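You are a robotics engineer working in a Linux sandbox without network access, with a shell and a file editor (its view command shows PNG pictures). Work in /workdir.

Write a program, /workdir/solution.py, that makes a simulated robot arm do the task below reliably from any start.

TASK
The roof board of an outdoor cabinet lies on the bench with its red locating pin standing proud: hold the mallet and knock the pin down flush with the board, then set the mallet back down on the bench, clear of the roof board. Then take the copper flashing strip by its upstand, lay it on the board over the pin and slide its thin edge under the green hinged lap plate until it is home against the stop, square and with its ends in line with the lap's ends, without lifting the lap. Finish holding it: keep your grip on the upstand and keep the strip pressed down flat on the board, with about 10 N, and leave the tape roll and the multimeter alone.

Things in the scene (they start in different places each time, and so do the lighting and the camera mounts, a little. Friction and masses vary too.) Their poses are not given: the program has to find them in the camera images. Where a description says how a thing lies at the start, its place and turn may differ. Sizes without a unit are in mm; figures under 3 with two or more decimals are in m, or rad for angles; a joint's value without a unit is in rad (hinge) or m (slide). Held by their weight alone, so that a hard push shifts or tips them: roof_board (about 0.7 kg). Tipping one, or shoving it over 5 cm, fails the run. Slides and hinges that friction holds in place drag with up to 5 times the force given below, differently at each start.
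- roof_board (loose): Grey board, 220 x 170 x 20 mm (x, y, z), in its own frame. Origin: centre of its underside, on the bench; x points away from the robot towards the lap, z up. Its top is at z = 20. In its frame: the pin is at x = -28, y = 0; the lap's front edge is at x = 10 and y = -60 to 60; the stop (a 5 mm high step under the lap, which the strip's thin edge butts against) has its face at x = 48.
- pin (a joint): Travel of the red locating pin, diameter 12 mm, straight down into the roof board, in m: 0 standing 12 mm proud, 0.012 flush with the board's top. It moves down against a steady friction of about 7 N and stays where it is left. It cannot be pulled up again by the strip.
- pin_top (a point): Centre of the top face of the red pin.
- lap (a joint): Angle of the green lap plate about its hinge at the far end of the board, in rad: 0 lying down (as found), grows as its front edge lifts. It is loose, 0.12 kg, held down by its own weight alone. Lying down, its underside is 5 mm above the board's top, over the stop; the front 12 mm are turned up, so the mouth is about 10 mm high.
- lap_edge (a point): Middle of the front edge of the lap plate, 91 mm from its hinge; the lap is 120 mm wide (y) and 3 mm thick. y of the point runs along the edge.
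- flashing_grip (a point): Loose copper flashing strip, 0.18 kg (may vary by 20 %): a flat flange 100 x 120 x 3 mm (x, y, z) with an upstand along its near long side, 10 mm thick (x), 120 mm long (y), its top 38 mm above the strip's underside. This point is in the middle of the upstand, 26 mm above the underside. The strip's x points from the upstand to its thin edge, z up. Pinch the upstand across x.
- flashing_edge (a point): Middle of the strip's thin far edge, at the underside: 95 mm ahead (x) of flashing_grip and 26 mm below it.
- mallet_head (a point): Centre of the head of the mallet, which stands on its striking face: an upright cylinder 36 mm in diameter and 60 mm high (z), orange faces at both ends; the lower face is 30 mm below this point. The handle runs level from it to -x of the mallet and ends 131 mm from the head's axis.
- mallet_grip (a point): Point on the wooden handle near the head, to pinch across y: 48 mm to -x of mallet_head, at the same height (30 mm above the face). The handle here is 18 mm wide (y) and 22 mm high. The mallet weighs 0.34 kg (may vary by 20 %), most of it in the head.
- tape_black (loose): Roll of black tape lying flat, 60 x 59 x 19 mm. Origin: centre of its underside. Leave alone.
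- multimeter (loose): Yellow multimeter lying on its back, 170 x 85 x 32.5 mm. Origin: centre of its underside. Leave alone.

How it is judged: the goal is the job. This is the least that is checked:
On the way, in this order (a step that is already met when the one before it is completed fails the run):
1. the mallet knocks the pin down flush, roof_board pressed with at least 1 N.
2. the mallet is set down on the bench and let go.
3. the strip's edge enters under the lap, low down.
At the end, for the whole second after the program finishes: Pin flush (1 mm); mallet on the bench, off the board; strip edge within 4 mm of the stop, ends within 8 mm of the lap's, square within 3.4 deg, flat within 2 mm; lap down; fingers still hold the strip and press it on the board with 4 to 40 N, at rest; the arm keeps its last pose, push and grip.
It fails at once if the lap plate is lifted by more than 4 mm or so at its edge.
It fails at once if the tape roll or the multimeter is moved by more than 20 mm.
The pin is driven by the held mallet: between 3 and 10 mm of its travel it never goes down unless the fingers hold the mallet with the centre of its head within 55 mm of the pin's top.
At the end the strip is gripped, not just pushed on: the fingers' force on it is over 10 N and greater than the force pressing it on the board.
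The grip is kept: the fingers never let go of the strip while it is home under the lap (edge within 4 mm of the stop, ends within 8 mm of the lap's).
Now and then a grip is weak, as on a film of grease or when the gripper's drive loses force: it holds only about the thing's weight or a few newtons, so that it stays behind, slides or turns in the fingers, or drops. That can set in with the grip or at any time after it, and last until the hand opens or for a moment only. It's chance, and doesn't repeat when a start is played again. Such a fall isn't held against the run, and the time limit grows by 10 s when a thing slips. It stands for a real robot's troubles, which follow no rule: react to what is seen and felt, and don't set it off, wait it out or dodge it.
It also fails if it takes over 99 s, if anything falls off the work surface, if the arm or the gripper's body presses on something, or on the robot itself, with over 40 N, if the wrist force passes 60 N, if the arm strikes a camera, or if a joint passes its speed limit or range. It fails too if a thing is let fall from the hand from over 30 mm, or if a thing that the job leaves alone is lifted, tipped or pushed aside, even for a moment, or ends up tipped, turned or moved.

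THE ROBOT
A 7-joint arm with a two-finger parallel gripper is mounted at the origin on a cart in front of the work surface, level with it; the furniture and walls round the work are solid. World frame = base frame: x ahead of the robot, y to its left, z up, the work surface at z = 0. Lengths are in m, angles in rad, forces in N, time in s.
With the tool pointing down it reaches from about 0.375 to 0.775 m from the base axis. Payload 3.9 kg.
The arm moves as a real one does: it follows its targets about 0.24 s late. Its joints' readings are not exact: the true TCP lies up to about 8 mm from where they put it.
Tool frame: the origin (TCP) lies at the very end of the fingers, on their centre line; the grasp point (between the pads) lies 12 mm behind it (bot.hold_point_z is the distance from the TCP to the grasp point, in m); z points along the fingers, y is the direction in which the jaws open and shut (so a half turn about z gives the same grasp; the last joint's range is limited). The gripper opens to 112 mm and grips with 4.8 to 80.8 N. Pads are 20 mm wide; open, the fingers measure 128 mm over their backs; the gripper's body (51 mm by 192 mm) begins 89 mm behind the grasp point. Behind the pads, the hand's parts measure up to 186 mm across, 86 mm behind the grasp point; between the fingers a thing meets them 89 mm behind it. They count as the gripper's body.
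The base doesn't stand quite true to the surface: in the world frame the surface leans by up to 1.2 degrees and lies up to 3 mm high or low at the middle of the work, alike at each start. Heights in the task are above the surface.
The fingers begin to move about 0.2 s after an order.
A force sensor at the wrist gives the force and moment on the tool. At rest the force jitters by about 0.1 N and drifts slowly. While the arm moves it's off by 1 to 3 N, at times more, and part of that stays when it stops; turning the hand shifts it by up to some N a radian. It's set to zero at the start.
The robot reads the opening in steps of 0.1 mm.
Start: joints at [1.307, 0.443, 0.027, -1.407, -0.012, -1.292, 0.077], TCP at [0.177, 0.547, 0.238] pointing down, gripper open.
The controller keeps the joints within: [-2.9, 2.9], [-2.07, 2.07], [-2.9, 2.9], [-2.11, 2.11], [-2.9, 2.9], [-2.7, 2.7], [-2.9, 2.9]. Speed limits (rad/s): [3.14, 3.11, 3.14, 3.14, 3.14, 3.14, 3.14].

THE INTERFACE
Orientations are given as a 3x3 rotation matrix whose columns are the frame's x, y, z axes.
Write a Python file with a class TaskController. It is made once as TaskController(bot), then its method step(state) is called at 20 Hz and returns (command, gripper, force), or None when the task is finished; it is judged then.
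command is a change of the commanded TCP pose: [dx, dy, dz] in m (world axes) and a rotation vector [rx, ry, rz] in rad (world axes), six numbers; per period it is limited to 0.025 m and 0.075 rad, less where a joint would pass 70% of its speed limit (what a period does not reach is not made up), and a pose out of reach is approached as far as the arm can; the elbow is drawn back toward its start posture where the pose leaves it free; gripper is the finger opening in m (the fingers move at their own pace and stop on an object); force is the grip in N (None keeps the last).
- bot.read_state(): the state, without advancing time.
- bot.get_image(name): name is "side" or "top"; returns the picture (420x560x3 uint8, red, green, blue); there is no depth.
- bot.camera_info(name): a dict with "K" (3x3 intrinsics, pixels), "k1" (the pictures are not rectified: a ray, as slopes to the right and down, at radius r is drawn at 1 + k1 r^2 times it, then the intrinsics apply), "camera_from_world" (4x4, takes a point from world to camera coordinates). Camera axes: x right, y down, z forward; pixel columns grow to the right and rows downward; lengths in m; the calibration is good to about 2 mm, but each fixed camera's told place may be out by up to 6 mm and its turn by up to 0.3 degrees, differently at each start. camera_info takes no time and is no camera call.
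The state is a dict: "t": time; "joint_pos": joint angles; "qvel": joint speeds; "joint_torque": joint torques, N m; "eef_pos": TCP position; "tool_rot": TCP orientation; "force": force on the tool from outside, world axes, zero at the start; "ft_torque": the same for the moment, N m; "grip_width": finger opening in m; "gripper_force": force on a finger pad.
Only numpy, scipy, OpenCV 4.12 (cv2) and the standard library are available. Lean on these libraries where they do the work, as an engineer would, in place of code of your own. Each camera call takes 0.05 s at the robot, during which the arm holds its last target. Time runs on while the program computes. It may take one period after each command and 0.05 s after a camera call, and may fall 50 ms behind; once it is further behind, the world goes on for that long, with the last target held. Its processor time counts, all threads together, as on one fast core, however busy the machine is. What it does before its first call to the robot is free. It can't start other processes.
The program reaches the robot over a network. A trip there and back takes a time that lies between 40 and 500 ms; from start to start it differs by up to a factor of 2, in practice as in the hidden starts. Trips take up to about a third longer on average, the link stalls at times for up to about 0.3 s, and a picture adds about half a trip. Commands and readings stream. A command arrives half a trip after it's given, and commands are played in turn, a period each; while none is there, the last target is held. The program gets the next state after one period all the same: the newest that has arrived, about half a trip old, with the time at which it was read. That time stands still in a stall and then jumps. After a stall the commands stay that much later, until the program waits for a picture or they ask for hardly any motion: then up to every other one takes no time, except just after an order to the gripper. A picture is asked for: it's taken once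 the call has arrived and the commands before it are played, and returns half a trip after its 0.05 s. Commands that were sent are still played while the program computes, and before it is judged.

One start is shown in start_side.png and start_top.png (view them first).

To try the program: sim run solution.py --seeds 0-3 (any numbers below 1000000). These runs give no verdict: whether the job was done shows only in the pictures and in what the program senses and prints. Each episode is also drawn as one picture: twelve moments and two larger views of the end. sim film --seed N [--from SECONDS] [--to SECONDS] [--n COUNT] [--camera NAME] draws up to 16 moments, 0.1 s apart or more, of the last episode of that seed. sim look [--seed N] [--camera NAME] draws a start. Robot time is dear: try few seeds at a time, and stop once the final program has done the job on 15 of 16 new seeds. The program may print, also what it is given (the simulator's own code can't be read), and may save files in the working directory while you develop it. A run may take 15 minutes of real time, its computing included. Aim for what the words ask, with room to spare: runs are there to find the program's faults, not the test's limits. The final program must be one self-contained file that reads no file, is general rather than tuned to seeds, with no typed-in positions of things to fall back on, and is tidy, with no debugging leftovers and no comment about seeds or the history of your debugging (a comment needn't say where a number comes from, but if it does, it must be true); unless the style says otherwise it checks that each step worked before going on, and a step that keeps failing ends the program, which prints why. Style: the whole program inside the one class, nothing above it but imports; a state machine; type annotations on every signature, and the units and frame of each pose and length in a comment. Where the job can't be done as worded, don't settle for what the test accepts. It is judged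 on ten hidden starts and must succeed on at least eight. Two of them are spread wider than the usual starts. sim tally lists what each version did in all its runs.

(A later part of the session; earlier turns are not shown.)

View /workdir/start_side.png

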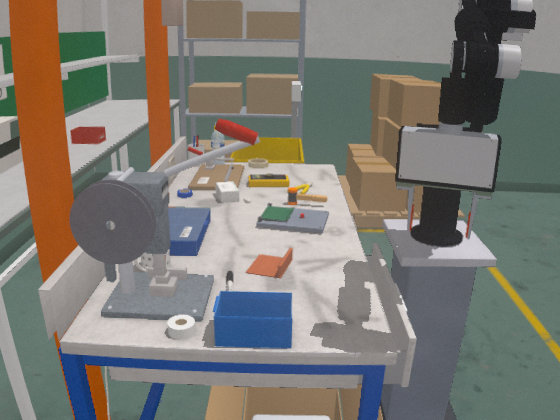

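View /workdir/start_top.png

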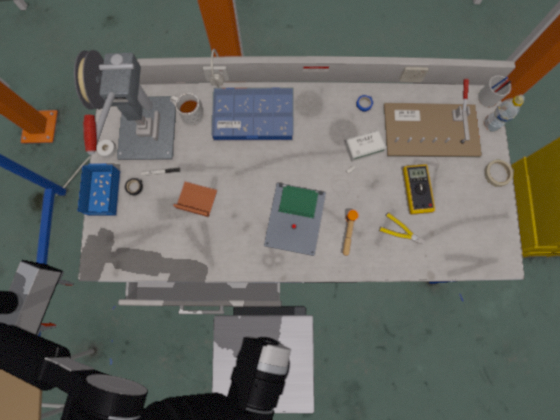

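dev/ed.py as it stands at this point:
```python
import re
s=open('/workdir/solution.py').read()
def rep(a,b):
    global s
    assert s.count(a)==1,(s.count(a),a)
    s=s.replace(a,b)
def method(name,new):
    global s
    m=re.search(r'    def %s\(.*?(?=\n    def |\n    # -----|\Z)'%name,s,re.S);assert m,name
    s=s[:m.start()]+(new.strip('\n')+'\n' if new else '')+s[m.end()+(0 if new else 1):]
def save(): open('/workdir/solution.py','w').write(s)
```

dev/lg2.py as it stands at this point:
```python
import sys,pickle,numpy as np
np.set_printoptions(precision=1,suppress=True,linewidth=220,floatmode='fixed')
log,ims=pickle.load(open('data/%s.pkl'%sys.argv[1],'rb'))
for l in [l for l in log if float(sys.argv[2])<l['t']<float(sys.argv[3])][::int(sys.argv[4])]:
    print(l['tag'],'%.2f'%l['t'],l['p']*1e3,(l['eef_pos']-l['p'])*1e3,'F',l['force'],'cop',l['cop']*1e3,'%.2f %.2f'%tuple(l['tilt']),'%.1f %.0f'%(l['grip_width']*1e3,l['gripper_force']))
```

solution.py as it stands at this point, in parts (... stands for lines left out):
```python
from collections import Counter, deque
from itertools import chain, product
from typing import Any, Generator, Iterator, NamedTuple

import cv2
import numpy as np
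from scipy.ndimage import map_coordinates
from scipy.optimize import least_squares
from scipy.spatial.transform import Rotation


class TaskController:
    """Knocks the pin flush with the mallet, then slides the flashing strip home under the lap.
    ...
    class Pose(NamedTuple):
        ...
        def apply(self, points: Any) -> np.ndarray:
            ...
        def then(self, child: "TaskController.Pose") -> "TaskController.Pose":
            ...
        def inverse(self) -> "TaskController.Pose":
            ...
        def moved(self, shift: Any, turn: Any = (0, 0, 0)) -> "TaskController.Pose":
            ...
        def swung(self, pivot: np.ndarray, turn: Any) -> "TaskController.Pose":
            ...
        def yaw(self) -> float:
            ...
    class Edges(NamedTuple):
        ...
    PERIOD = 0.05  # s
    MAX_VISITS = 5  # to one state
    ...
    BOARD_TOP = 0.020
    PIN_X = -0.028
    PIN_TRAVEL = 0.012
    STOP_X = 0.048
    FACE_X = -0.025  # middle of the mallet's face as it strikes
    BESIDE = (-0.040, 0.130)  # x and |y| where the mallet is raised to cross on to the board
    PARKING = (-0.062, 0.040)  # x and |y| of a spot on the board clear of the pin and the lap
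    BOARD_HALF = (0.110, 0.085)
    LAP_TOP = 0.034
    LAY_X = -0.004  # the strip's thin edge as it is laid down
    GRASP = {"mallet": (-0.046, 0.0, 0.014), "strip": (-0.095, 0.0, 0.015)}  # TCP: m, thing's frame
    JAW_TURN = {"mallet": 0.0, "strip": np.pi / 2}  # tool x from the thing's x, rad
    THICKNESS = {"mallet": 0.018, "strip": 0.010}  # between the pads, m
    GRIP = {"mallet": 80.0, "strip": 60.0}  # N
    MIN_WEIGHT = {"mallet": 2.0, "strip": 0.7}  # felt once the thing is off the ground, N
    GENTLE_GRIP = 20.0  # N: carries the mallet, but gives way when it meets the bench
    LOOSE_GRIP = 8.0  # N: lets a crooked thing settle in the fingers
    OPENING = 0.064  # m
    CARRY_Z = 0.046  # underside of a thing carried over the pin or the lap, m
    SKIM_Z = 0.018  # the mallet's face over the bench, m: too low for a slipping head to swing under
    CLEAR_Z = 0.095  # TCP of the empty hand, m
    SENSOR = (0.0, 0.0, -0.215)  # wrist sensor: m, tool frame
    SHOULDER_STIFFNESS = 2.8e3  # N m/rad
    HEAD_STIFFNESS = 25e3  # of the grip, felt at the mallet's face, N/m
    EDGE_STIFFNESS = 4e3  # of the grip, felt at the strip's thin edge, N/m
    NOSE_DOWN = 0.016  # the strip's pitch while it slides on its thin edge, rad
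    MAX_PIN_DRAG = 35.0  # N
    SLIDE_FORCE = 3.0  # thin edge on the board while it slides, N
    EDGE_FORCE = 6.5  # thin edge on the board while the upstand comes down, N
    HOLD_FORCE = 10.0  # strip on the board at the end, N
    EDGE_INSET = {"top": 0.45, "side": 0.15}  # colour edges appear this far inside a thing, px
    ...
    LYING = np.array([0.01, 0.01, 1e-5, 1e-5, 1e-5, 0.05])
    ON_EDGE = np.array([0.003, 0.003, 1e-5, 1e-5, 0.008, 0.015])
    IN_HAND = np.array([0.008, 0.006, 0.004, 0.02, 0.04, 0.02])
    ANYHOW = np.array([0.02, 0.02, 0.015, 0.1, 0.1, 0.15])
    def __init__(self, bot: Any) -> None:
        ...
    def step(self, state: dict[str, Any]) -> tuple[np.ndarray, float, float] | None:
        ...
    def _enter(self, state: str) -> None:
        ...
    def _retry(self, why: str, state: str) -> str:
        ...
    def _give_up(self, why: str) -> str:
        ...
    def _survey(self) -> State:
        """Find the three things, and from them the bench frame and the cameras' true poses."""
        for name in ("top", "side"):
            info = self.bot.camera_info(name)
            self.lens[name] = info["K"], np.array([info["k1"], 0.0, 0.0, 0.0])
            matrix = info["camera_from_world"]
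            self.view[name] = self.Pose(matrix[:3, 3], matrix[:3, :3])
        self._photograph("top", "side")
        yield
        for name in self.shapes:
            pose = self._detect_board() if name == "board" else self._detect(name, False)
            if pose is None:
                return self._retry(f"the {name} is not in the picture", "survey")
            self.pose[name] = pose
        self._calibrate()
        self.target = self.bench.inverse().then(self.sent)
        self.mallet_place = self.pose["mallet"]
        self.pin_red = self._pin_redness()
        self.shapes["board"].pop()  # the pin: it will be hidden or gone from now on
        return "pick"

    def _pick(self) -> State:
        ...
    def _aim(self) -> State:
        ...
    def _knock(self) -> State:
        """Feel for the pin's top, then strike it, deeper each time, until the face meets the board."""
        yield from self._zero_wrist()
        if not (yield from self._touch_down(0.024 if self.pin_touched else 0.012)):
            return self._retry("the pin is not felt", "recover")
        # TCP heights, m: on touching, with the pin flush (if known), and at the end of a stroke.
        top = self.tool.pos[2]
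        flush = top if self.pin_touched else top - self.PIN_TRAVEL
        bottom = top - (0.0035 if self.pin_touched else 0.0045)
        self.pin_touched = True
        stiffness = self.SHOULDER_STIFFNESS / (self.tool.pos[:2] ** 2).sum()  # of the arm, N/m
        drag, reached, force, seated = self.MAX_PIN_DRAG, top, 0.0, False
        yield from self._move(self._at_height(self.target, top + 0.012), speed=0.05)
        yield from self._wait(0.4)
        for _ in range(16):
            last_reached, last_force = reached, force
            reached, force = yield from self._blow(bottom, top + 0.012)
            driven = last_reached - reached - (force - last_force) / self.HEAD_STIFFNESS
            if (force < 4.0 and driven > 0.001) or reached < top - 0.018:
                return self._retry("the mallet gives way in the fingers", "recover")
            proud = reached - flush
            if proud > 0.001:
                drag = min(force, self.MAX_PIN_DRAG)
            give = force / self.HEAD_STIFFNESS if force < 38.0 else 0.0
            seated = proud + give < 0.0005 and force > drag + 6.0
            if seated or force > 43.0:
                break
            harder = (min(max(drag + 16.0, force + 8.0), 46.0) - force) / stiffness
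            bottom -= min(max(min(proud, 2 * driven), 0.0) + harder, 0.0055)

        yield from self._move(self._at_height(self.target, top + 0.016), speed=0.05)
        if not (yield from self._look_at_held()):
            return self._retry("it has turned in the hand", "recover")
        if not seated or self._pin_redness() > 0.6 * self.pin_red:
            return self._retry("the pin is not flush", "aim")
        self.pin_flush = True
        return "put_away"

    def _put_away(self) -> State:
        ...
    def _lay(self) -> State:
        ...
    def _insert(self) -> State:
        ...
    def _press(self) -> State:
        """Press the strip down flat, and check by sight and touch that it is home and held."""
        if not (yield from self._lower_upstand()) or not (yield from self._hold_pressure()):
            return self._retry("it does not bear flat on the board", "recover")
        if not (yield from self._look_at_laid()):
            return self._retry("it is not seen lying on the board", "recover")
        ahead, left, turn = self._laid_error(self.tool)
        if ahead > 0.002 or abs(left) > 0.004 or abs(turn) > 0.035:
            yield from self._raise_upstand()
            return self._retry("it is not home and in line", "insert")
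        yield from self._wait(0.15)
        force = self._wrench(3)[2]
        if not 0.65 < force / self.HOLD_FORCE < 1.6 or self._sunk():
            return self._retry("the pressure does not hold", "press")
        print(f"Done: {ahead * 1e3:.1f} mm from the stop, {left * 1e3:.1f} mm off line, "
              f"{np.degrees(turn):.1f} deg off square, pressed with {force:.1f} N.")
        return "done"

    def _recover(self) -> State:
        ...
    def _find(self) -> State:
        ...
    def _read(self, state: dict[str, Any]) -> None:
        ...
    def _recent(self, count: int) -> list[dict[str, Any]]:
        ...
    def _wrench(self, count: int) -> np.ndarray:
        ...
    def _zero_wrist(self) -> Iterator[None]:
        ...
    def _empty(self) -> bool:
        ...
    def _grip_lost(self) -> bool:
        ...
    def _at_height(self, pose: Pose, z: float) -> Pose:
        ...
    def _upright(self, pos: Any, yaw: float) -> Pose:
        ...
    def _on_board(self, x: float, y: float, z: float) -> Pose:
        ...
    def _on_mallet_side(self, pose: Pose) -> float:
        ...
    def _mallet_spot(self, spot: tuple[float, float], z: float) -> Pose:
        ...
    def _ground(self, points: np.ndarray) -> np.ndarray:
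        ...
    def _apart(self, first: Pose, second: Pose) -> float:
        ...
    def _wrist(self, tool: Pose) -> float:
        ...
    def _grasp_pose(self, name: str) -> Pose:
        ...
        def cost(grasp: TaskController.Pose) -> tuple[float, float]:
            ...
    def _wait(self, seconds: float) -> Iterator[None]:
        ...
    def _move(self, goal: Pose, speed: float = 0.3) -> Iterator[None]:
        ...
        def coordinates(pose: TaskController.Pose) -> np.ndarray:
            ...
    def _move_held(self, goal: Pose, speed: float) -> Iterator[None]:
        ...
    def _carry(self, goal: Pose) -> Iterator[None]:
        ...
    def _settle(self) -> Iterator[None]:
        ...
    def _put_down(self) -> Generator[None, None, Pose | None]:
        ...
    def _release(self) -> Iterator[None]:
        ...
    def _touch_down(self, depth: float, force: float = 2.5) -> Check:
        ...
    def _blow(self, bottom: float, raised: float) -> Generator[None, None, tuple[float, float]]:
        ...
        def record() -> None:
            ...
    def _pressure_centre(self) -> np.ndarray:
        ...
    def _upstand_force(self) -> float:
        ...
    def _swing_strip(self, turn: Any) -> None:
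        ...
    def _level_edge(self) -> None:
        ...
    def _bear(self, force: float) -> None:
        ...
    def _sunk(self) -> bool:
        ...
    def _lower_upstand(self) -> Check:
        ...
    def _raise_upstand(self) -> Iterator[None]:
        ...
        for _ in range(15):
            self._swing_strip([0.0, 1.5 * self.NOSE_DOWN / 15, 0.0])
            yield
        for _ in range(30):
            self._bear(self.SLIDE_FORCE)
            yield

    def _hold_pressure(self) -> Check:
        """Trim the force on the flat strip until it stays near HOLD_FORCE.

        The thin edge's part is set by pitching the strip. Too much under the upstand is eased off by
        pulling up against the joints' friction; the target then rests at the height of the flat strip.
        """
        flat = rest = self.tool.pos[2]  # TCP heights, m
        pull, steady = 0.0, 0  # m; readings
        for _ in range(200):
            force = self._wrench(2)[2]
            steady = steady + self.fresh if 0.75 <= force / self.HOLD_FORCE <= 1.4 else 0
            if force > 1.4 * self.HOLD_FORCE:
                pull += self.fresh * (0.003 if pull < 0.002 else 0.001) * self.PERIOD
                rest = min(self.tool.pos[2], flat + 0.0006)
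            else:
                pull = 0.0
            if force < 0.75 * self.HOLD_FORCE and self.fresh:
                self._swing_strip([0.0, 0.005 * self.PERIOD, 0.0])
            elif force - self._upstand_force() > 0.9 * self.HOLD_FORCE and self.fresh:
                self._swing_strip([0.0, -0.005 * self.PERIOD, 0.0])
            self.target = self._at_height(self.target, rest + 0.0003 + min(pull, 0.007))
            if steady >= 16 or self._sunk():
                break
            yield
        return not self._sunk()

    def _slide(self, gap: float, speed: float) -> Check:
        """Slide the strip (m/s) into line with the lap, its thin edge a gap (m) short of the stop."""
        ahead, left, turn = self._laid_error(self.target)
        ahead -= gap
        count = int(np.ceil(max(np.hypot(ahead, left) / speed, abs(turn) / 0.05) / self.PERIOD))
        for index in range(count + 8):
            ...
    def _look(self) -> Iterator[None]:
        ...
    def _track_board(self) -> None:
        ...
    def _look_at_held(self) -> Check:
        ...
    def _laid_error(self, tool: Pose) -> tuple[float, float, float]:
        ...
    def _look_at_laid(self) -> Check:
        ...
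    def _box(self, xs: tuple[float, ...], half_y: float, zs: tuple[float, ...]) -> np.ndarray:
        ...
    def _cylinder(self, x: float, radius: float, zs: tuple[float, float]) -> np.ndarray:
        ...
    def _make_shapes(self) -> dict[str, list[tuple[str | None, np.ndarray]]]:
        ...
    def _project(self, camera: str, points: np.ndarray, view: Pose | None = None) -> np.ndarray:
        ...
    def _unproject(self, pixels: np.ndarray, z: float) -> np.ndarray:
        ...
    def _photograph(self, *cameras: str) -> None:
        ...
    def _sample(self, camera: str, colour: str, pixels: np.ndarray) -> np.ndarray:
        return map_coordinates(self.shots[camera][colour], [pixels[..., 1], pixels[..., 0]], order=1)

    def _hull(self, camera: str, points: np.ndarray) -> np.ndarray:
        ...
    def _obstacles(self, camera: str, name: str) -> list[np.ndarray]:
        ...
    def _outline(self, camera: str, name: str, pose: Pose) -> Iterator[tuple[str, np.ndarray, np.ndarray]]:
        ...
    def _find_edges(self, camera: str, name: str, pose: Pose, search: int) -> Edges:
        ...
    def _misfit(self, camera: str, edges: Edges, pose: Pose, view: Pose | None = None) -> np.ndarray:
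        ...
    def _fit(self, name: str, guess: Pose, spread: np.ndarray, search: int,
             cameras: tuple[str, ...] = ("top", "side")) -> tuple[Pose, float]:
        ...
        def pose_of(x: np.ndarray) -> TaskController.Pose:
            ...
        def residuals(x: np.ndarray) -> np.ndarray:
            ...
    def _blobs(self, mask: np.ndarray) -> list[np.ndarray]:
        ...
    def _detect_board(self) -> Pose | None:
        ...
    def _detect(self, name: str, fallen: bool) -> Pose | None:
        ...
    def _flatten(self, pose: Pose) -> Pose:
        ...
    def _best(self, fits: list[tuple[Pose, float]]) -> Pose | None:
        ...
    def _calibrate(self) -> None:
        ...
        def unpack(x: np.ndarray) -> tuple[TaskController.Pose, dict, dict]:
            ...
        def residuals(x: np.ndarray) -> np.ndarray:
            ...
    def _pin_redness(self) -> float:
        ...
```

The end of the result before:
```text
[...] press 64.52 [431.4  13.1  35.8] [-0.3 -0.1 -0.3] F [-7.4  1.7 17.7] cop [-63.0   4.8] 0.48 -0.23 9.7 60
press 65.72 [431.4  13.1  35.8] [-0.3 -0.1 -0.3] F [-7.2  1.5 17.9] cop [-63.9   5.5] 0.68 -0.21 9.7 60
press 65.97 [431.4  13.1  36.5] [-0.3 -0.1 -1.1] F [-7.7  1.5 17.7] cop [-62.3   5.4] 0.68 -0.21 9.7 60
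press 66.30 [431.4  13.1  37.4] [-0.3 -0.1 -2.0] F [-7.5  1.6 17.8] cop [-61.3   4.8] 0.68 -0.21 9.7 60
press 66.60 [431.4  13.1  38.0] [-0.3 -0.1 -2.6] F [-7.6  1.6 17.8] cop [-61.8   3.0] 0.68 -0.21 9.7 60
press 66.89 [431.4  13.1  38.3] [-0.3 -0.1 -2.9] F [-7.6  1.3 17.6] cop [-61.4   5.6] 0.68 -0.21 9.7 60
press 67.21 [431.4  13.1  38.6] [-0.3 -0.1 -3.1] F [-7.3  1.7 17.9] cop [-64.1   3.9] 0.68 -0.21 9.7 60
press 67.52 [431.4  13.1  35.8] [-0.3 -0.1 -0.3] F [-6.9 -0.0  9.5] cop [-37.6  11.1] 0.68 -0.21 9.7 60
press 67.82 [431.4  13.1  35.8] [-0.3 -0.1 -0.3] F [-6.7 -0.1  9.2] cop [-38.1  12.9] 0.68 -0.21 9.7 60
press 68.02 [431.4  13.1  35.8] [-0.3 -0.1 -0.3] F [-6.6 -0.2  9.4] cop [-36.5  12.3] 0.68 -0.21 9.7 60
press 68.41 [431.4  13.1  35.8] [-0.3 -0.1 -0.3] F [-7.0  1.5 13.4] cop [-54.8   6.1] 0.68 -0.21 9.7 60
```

```bash
cd /workdir; python3 - <<'E'
import sys;sys.path.insert(0,'dev')
from ed import *
method('_hold_pressure','''
    def _hold_pressure(self) -> Check:
        """Trim the force on the flat strip until it stays near HOLD_FORCE.

        Too much is eased off by pulling up until the joints' friction gives, then taking back what
        the delay added. Too little is made up by dropping the pull, then by pitching the thin edge down.
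        """
        flat = self.tool.pos[2]  # TCP height, m
        pull, easing, steady = 0.0005, False, 0  # pull: target above the flat height, m
        for _ in range(200):
            share = self._wrench(2)[2] / self.HOLD_FORCE
            steady = steady + self.fresh if 0.75 <= share <= 1.4 else 0
            if share > 1.4:
                pull = min(max(pull, 0.0015) + 0.001 * self.PERIOD * self.fresh, 0.007)
            elif easing:
                pull = max(pull - 0.0012, 0.0005)
            elif share < 0.75 and pull > 0.0:
                pull -= 0.002 * self.PERIOD * self.fresh
            elif share < 0.75:
                self._swing_strip([0.0, 0.005 * self.PERIOD * self.fresh, 0.0])
            easing = share > 1.4
            self.target = self._at_height(self.target, flat + pull)
            if steady >= 16 or self._sunk():
                break
            yield
        return not self._sunk()
''')
save()
E
for s in 18 225; do sim run dev/w.py --seeds $s | grep  "seed\|Done\|@\|LOG\|next"; done; python3 dev/lg2.py r517_364 63 90 5;   python3 dev/lg2.py r581_168 54 90 5
```

```text
seed 18: ran (72.2 s, 0.17 s of it while the program computed)
    Done: -1.5 mm from the stop, 0.3 mm off line, -0.2 deg off square, pressed with 10.8 N.
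    pick@1 aim@13 knock@19 put_away@30 pick@38 lay@48 insert@56 press@63 done@70
    LOG r517_364 q7 1.53
seed 18 drawn, picture: /workdir/pics/film_69_18.png
seed 225: ran (62.38 s, 0.2 s of it while the program computed)
    Done: -1.4 mm from the stop, 0.4 mm off line, -0.2 deg off square, pressed with 9.3 N.
    pick@1 aim@11 knock@16 put_away@25 pick@33 lay@42 insert@49 press@54 done@61
    LOG r581_168 q7 1.62
seed 225 drawn, picture: /workdir/pics/film_70_225.png
press 63.03 [436.5  -4.2  35.7] [-0.9  0.3  0.8] F [-4.1  0.0  6.5] cop [ 1.9 -1.7] -0.52 0.18 9.7 60
press 63.29 [436.5  -4.2  35.6] [-0.8  0.2  0.8] F [-5.4  0.0  7.1] cop [-1.5  0.3] -0.45 0.18 9.7 60
press 63.53 [436.4  -4.2  35.5] [-0.8  0.2  0.9] F [-5.3  0.2  7.2] cop [-1.3 -5.9] -0.37 0.18 9.7 60
press 63.77 [436.4  -4.2  35.4] [-0.8  0.2  1.0] F [-5.3  0.1  7.4] cop [-5.4 -3.5] -0.30 0.18 9.7 60
press 64.02 [436.4  -4.2  35.3] [-0.8  0.2  1.1] F [-5.3  0.2  7.6] cop [ 1.3 -5.4] -0.23 0.18 9.7 60
press 64.28 [436.4  -4.2  35.2] [-0.8  0.2  1.2] F [-5.3  0.0  7.4] cop [ 1.1 -1.6] -0.16 0.18 9.7 60
press 64.49 [436.4  -4.2  35.1] [-0.8  0.2  1.3] F [-5.5  0.2  7.8] cop [-0.7  0.5] -0.12 0.18 9.7 60
press 64.70 [436.4  -4.2  35.0] [-0.7  0.2  1.4] F [-7.1 -0.4  8.0] cop [-4.0  1.7] -0.06 0.18 9.7 60
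press 65.00 [436.3  -4.2  34.9] [0.1 0.1 1.5] F [-6.5 -0.1  7.1] cop [-6.7  1.4] 0.01 0.18 9.7 60
press 65.28 [436.3  -4.2  34.8] [ 0.5 -0.1  1.4] F [-6.0  0.8  7.1] cop [ 0.1 -8.0] 0.08 0.18 9.7 60
press 65.53 [436.3  -4.2  34.7] [ 0.5 -0.2  1.3] F [-6.1  1.9  7.3] cop [ 3.2 -1.5] 0.16 0.18 9.7 60
press 65.74 [436.3  -4.2  34.6] [ 0.5 -0.3  1.1] F [-6.0  3.5  7.8] cop [ 0.2 -9.5] 0.21 0.18 9.7 60
press 66.03 [436.3  -4.2  34.5] [ 0.4 -0.5  0.9] F [-6.2  3.7  8.7] cop [ 2.1 -5.9] 0.27 0.18 9.7 60
press 66.28 [436.3  -4.2  34.4] [ 0.4 -0.6  0.8] F [-6.3  3.9  9.4] cop [-0.8 -4.7] 0.34 0.18 9.8 60
press 66.36 [436.2  -4.2  34.3] [ 0.3 -0.7  0.8] F [-6.5  4.0  9.4] cop [ 0.2 -8.8] 0.37 0.18 9.8 60
press 66.78 [436.2  -4.2  36.5] [ 0.3 -0.8 -1.6] F [-7.1  5.7 16.5] cop [-38.3  -2.8] 0.38 0.18 9.8 60
press 66.93 [436.2  -4.2  36.7] [ 0.3 -0.8 -1.9] F [-7.3  6.5 19.0] cop [-46.5  -4.3] 0.38 0.18 9.8 60
press 67.28 [436.2  -4.2  36.9] [ 0.2 -0.9 -2.2] F [-7.6  7.0 20.8] cop [-50.7  -5.2] 0.38 0.18 9.8 60
press 67.47 [436.2  -4.2  37.2] [ 0.2 -0.8 -2.5] F [-7.4  2.2 19.1] cop [-46.1  -3.7] 0.38 0.18 9.8 60
press 67.75 [436.2  -4.2  37.4] [ 0.2 -0.8 -2.7] F [-7.2  1.0 19.0] cop [-47.6  -1.4] 0.38 0.18 9.8 60
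press 67.97 [436.2  -4.2  37.7] [ 0.3 -0.8 -2.9] F [-7.0  0.0 15.5] cop [-44.3  -1.4] 0.38 0.18 9.8 60
press 68.17 [436.2  -4.2  36.5] [ 0.3 -0.8 -1.7] F [-6.8 -0.3 10.8] cop [-15.3  -1.3] 0.38 0.18 9.8 60
press 68.53 [436.2  -4.2  36.5] [ 0.3 -0.8 -1.7] F [-6.8 -0.2 10.9] cop [-16.0   0.2] 0.38 0.18 9.8 60
press 68.78 [436.2  -4.2  36.5] [ 0.3 -0.8 -1.7] F [-6.9 -0.3 11.1] cop [-15.1  -0.4] 0.38 0.18 9.8 60
press 69.02 [436.2  -4.2  36.5] [ 0.3 -0.8 -1.7] F [-7.0 -0.3 10.6] cop [-12.3   0.4] 0.38 0.18 9.8 60
press 70.33 [436.2  -4.2  36.5] [ 0.3 -0.8 -1.7] F [-6.9 -0.1 10.9] cop [-14.4  -0.5] 0.73 0.24 9.8 60
insert 54.01 [431.4  12.9  36.0] [-2.9  0.4  0.6] F [-0.9  0.4  4.6] cop [-3.3 -4.2] -0.66 -0.23 9.7 60
insert 54.23 [431.7  12.9  36.0] [-1.9  0.4  0.6] F [-0.7  0.3  4.7] cop [-14.2   2.4] -0.66 -0.23 9.7 60
press 54.48 [431.7  12.9  36.0] [-0.8  0.3  0.6] F [-1.8  0.4  5.7] cop [-9.2 -1.1] -0.66 -0.23 9.7 60
press 54.73 [431.7  12.9  35.8] [-0.7  0.2  0.8] F [-3.7 -0.1  6.4] cop [-10.9   1.2] -0.66 -0.23 9.7 60
press 54.95 [431.7  12.9  35.7] [-0.7  0.2  0.9] F [-5.1 -0.2  6.8] cop [-15.9   4.3] -0.60 -0.23 9.7 60
press 55.25 [431.7  12.9  35.6] [-0.7  0.2  0.8] F [-5.1 -0.3  7.6] cop [-8.4 -0.5] -0.56 -0.23 9.7 60
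press 55.49 [431.7  12.9  35.5] [-0.7  0.2  0.9] F [-4.6 -0.2  7.4] cop [-14.3  -0.5] -0.49 -0.23 9.7 60
press 55.73 [431.7  12.9  35.4] [-0.7  0.2  1.1] F [-5.0 -0.3  7.5] cop [-11.2  -1.8] -0.42 -0.23 9.7 60
press 55.95 [431.6  12.9  35.3] [-0.7  0.2  1.2] F [-5.0 -0.5  7.5] cop [-4.5 -1.5] -0.36 -0.23 9.7 60
press 56.26 [431.6  12.9  35.2] [-0.6  0.1  1.3] F [-5.5 -0.7  7.6] cop [-13.7  -2.6] -0.29 -0.23 9.7 60
press 56.49 [431.6  12.9  35.0] [-0.5  0.1  1.4] F [-7.5 -0.9  8.0] cop [-10.1   0.4] -0.21 -0.23 9.7 60
press 56.75 [431.6  12.9  34.9] [-0.0  0.1  1.5] F [-7.2  0.0  7.5] cop [-15.9   2.6] -0.14 -0.23 9.7 60
press 57.00 [431.6  12.9  34.8] [-0.0 -0.1  1.3] F [-7.3  3.8  8.2] cop [-12.5  -2.8] -0.07 -0.23 9.7 60
press 57.23 [431.5  12.9  34.7] [-0.1 -0.3  1.2] F [-7.4  3.9  9.1] cop [-10.8  -3.3] 0.00 -0.23 9.7 60
press 57.51 [431.5  12.9  37.4] [-0.1 -0.4 -1.6] F [-8.2  6.0 16.8] cop [-46.9  -2.4] 0.03 -0.23 9.7 60
press 57.75 [431.5  12.9  37.7] [-0.2 -0.6 -2.1] F [-8.3  6.5 17.6] cop [-48.3  -0.5] 0.03 -0.23 9.7 60
press 58.01 [431.5  12.9  37.9] [-0.2 -0.6 -2.4] F [-8.2  6.0 17.6] cop [-49.2  -2.9] 0.03 -0.23 9.7 60
press 58.25 [431.5  12.9  38.2] [-0.2 -0.6 -2.6] F [-8.2  6.0 17.7] cop [-49.1  -1.1] 0.03 -0.23 9.7 60
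press 58.48 [431.5  12.9  38.4] [-0.2 -0.6 -2.9] F [-8.2  6.1 17.7] cop [-48.9  -2.3] 0.03 -0.23 9.7 60
press 58.76 [431.5  12.9  38.7] [-0.2 -0.5 -3.1] F [-7.9  2.1 16.5] cop [-46.6  -1.5] 0.03 -0.23 9.7 60
press 59.01 [431.5  12.9  37.5] [-0.1 -0.5 -1.9] F [-7.6  0.6  9.4] cop [-12.4   5.1] 0.03 -0.23 9.7 60
press 59.26 [431.5  12.9  37.5] [-0.1 -0.5 -1.8] F [-7.4  0.7  9.0] cop [-11.9   1.1] 0.03 -0.23 9.7 60
press 59.51 [431.5  12.9  37.5] [-0.1 -0.5 -1.8] F [-7.6  0.6  9.3] cop [-11.7   3.0] 0.03 -0.23 9.7 60
press 59.73 [431.5  12.9  37.5] [-0.1 -0.5 -1.8] F [-7.8  0.6  9.3] cop [-10.4   5.3] 0.03 -0.23 9.7 60
press 60.67 [431.5  12.9  37.5] [-0.1 -0.5 -1.8] F [-7.5  0.8  9.2] cop [-12.3  -0.2] 0.32 -0.20 9.7 60
```

```bash
cd /workdir; grep -n "_pin_redness" -A14 solution.py | tail -18; awk 'length>120{print FILENAME": "FNR": "length}' solution.py; python3 - <<'E'
import ast,re
s=open('solution.py').read();t=ast.parse(s)
print([type(n).__name__ for n in t.body])
for n in ast.walk(t):
    if isinstance(n,ast.FunctionDef):
        if n.returns is None or any(a.annotation is None and a.arg!='self' for a in n.args.args+([n.args.vararg] if n.args.vararg else [])): print('annot',n.name)
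        if len(re.findall(r'\b'+n.name+r'\b',s))<2: print('once',n.name)
for c in set(re.findall(r'^    ([A-Z_]+) =',s,re.M))|set(re.findall(r'self\.([a-z_]+)\b(?=[:, ].*=)',s))|{'Counter','deque','chain','product','Iterator','map_coordinates'}:
    if len(re.findall(r'\b'+c+r'\b',s))<2: print('unused',c)
E
echo '[[474,151,"press","strip",3.0],[417,287,"knock","mallet",4.0],[468,195,"insert","strip",2.0],[508,188,"put_away","mallet",2.0]]' > dev/fault.json; sim run dev/w.py --seeds 0-3 | grep -v "drawn\|printed\|  red \|touch after\|blow"; rm dev/fault.json
```

```text
289-
290-    def _put_away(self) -> State:
291-        """Stand the mallet back in its place on the bench and let go."""
292-        self.in_hand = self.grasp
293-        if self._on_mallet_side(self.target.then(self.in_hand)) < self.BESIDE[1] - 0.02:
294-            yield from self._carry(self._mallet_spot(self.BESIDE, self.CARRY_Z))
295-            yield from self._move_held(self._mallet_spot(self.BESIDE, self.SKIM_Z), speed=0.08)
296-        yield from self._carry(self.mallet_place.moved([0, 0, self.SKIM_Z]))
297-        yield from self._settle()
298-        yield from self._zero_wrist()
299-        self.grip, self.firm = self.GENTLE_GRIP, 0.5 * self.GENTLE_GRIP
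--
1008:    def _pin_redness(self) -> float:
1009-        """Area (px) of the pin in the side picture, which shrinks to about a quarter once it is flush."""
1010-        centre = self._project("side", self.pose["board"].apply([[self.PIN_X, 0.0, 0.024]]))[0]
1011-        patch = centre + np.mgrid[-4:5, -3:4].reshape(2, -1).T
1012-        red = self._sample("side", "red", patch) / self._sample("side", "light", patch).clip(0.1)
1013-        return float((red - np.percentile(red, 25) - 0.05).clip(0).sum())
['ImportFrom', 'ImportFrom', 'ImportFrom', 'Import', 'Import', 'ImportFrom', 'ImportFrom', 'ImportFrom', 'ClassDef']
once __init__
once step
once _pick
once _aim
once _knock
once _put_away
once _lay
once _insert
once _press
once _recover
once _find
seed 0: ran (86.67 s, 0.2 s of it while the program computed)
  peaks (forces smoothed over 0.04 s; joint_speed as a share of its limit): {'wrist_N': 31.56, 'joint_speed': 0.31}
      12.9 aim mallet [-4.3 -2.1 -2.4] [0.1 0.8 0.2] 0.82
      22.1 knock mallet [-0.  -4.2 -1.4] [0.2 0.7 0.4] 0.95
      39.5 lay strip [-0.5 -5.7 -2.6] [-0.1 -0.2  0.1] 0.99
      47.8 insert strip [-2.1 -0.  -0. ] [-0.  -0.1 -0.6] 1.00
         err [9.6 0.1 0.8] F [-1.2  0.2  4.9] cop [11.9 24.6] tilt [-0.9  0.4]
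      INJECT ['press', 'strip', 3.0] 53.1
      pad [60.6, 60.6, 4.7, 4.7] w [9.8, 9.8, 10.4, 10.4] Fz 16.2
    53.5 s, press (strip): the fingers lost their hold; next: recover
      57.3 recover strip [ 0.2  0.9 -0. ] [-0.  -0.  -0.3] 1.00
      62.6 lay strip [-0.8 -0.2 -2.7] [ 0.4 -0.1 -0.8] 1.00
      70.7 insert strip [-0.7 -0.8 -0. ] [-0.  -0.2 -0.4] 1.00
         err [ 9.6 -0.5  0.7] F [-1.4  0.3  8.3] cop [ -5.4 -20.7] tilt [-0.9 -0. ]
      84.9 press strip [ 0.2 -0.2 -0. ] [-0.  -0.2 -0.2] 1.00
         err [-0.5 -0.5  0.3] F [-7.7  3.1 10.5] cop [-11.3 -12.5] tilt [-0. -0.]
    Done: -0.5 mm from the stop, -0.5 mm off line, 0.3 deg off square, pressed with 10.5 N.
    pick@1 aim@9 knock@14 put_away@22 pick@28 lay@36 insert@44 press@50 recover@53 pick@57 lay@61 insert@67 press@74 done@85
    LOG r473_150 q7 1.75
seed 1: ran (86.09 s, 0.19 s of it while the program computed)
  peaks (forces smoothed over 0.04 s; joint_speed as a share of its limit): {'wrist_N': 40.21, 'joint_speed': 0.26}
      9.5 aim mallet [-2.3  3.8  0.8] [-0.5 -0.1 -0. ] 0.93
      INJECT ['knock', 'mallet', 4.0] 14.5
      pad [79.8, 79.8, 4.7, 4.8] w [17.6, 17.6, 18.0, 17.9] Fz 5.3
    14.8 s, knock (mallet): the fingers lost their hold; next: recover
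      20.0 recover mallet [ 0.3 -2.5 -0. ] [-0.  -0.  -0.5] 0.97
      24.9 aim mallet [-0.1  4.2  0.8] [-0.3 -0.5 -0.6] 0.93
      42.9 knock mallet [ 0.2 -1.8 -0.3] [-0.5 -0.8  0.3] 0.97
      62.0 lay strip [-3.3 -6.4 -2.4] [-0.1  0.  -0.6] 0.99
      69.6 insert strip [-0.8  2.  -0. ] [-0.  -0.1 -0.7] 1.00
         err [ 8.5 -2.7  0.5] F [-1.4 -0.4  5.6] cop [16.1 26.1] tilt [-0.9  0. ]
      78.9 press strip [ 0.4  0.2 -0. ] [-0.  -0.4 -0.1] 1.00
         err [-0.9 -1.1 -0.3] F [-9.3  0.4 13.5] cop [-25.2   5. ] tilt [-0.4  0.1]
      pad [60.3, 60.3, 60.3, 60.3] w [9.7, 9.7, 9.7, 9.7] Fz 20.7
    79.0 s, press (strip): the pressure does not hold; next: press
      82.0 press strip [ 0.1 -0.1 -0. ] [-0.  -0.3 -0. ] 1.00
         err [-0.8 -0.5 -0.4] F [-8.4 -0.9 12.6] cop [-13.9   4.1] tilt [-0.4  0.1]
      pad [60.4, 60.4, 60.4, 60.4] w [9.7, 9.7, 9.7, 9.7] Fz 16.6
    82.1 s, press (strip): the pressure does not hold; next: press
      84.4 press strip [ 0.  -0.2 -0. ] [-0.  -0.1  0.1] 1.00
         err [-0.9 -0.4 -0.5] F [-9.9 -1.8 10.3] cop [-6.5  4.6] tilt [-0.4  0.1]
    Done: -0.9 mm from the stop, -0.4 mm off line, -0.5 deg off square, pressed with 10.7 N.
    pick@1 aim@6 knock@10 recover@15 pick@20 aim@23 knock@26 put_away@43 pick@51 lay@58 insert@66 press@72 press@79 press@82 done@85
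    LOG r417_287 q7 1.30
seed 2: ran (72.01 s, 0.21 s of it while the program computed)
  peaks (forces smoothed over 0.04 s; joint_speed as a share of its limit): {'wrist_N': 40.16, 'joint_speed': 0.23}
      10.9 aim mallet [ 0.5  2.7 -0.8] [-0.7 -2.7 -1. ] 0.70
      23.5 knock mallet [-2.2 -2.  -0.4] [-0.4  1.1 -0.2] 0.91
      37.9 lay strip [ 4.8 -8.9 -2.6] [ 0.6 -0.6 -0.3] 1.00
      INJECT ['insert', 'strip', 2.0] 45.8
      pad [60.0, 60.0, 4.8, 4.8] w [9.7, 9.7, 10.3, 10.3] Fz 4.4
    46.2 s, insert (strip): the fingers lost their hold; next: recover
      49.6 recover strip [ 0.2  4.5 -0. ] [-0.  -0.  -0.6] 1.00
      54.3 lay strip [ 4.8 -0.5 -3. ] [ 1.  -0.3 -0.8] 1.00
      61.6 insert strip [-0.3 -1.  -0. ] [-0.  -0.3 -0.3] 1.00
         err [9.3 0.9 0.5] F [-1.8  0.3  7.8] cop [ -5.9 -22.4] tilt [-0.9  0. ]
      70.3 press strip [ 0.  -0.5 -0. ] [-0.  -0.2 -0.2] 1.00
         err [-0.8  1.   0.2] F [-8.7  5.6 11. ] cop [-20.3  -7.2] tilt [-0.2 -0. ]
    Done: -0.8 mm from the stop, 1.0 mm off line, 0.2 deg off square, pressed with 10.9 N.
    pick@1 aim@8 knock@12 put_away@23 pick@29 lay@35 insert@44 recover@46 pick@50 lay@53 insert@58 press@64 done@71
    LOG r468_195 q7 1.85
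seed 3: ran (74.18 s, 0.22 s of it while the program computed)
  peaks (forces smoothed over 0.04 s; joint_speed as a share of its limit): {'wrist_N': 23.61, 'joint_speed': 0.28}
      14.6 aim board [ 0.6 -1.3  0. ] [0.  0.  0.2] 0.94
      14.6 aim mallet [-8.4 -6.9  1. ] [0.8 2.1 0.7] 1.00
      25.7 knock mallet [-0.5 -4.  -0.9] [ 0.7 -0.3  0.5] 0.98
      INJECT ['put_away', 'mallet', 2.0] 27.7
      pad [76.0, 76.0, 5.1, 4.1] w [17.9, 17.9, 18.1, 18.1] Fz 1.2
    28.2 s, put_away (mallet): the fingers lost their hold; next: recover
      35.1 recover mallet [ -5.  -10.3  -0. ] [-0. -0. -1.] 0.89
      54.8 lay strip [-2.1 -4.1 -2.8] [-0.6 -0.1  0.3] 0.93
      63.1 insert strip [-1.   1.5 -0. ] [-0.  -0.3 -0.2] 0.96
         err [ 8.6 -2.9 -0.1] F [-1.3  0.2  5.1] cop [6.8 1.3] tilt [-0.9  0. ]
      72.4 press strip [ 0.6  0.8 -0. ] [-0.  -0.3  0.2] 1.00
         err [-0.7 -1.4 -0.4] F [-7.4  3.  10.3] cop [-11.    3.5] tilt [-0.1  0. ]
    Done: -0.7 mm from the stop, -1.4 mm off line, -0.4 deg off square, pressed with 10.3 N.
    pick@1 aim@10 knock@16 put_away@26 recover@28 pick@35 put_away@38 pick@42 lay@51 insert@59 press@65 done@73
    LOG r508_188 q7 1.35
4 run
```

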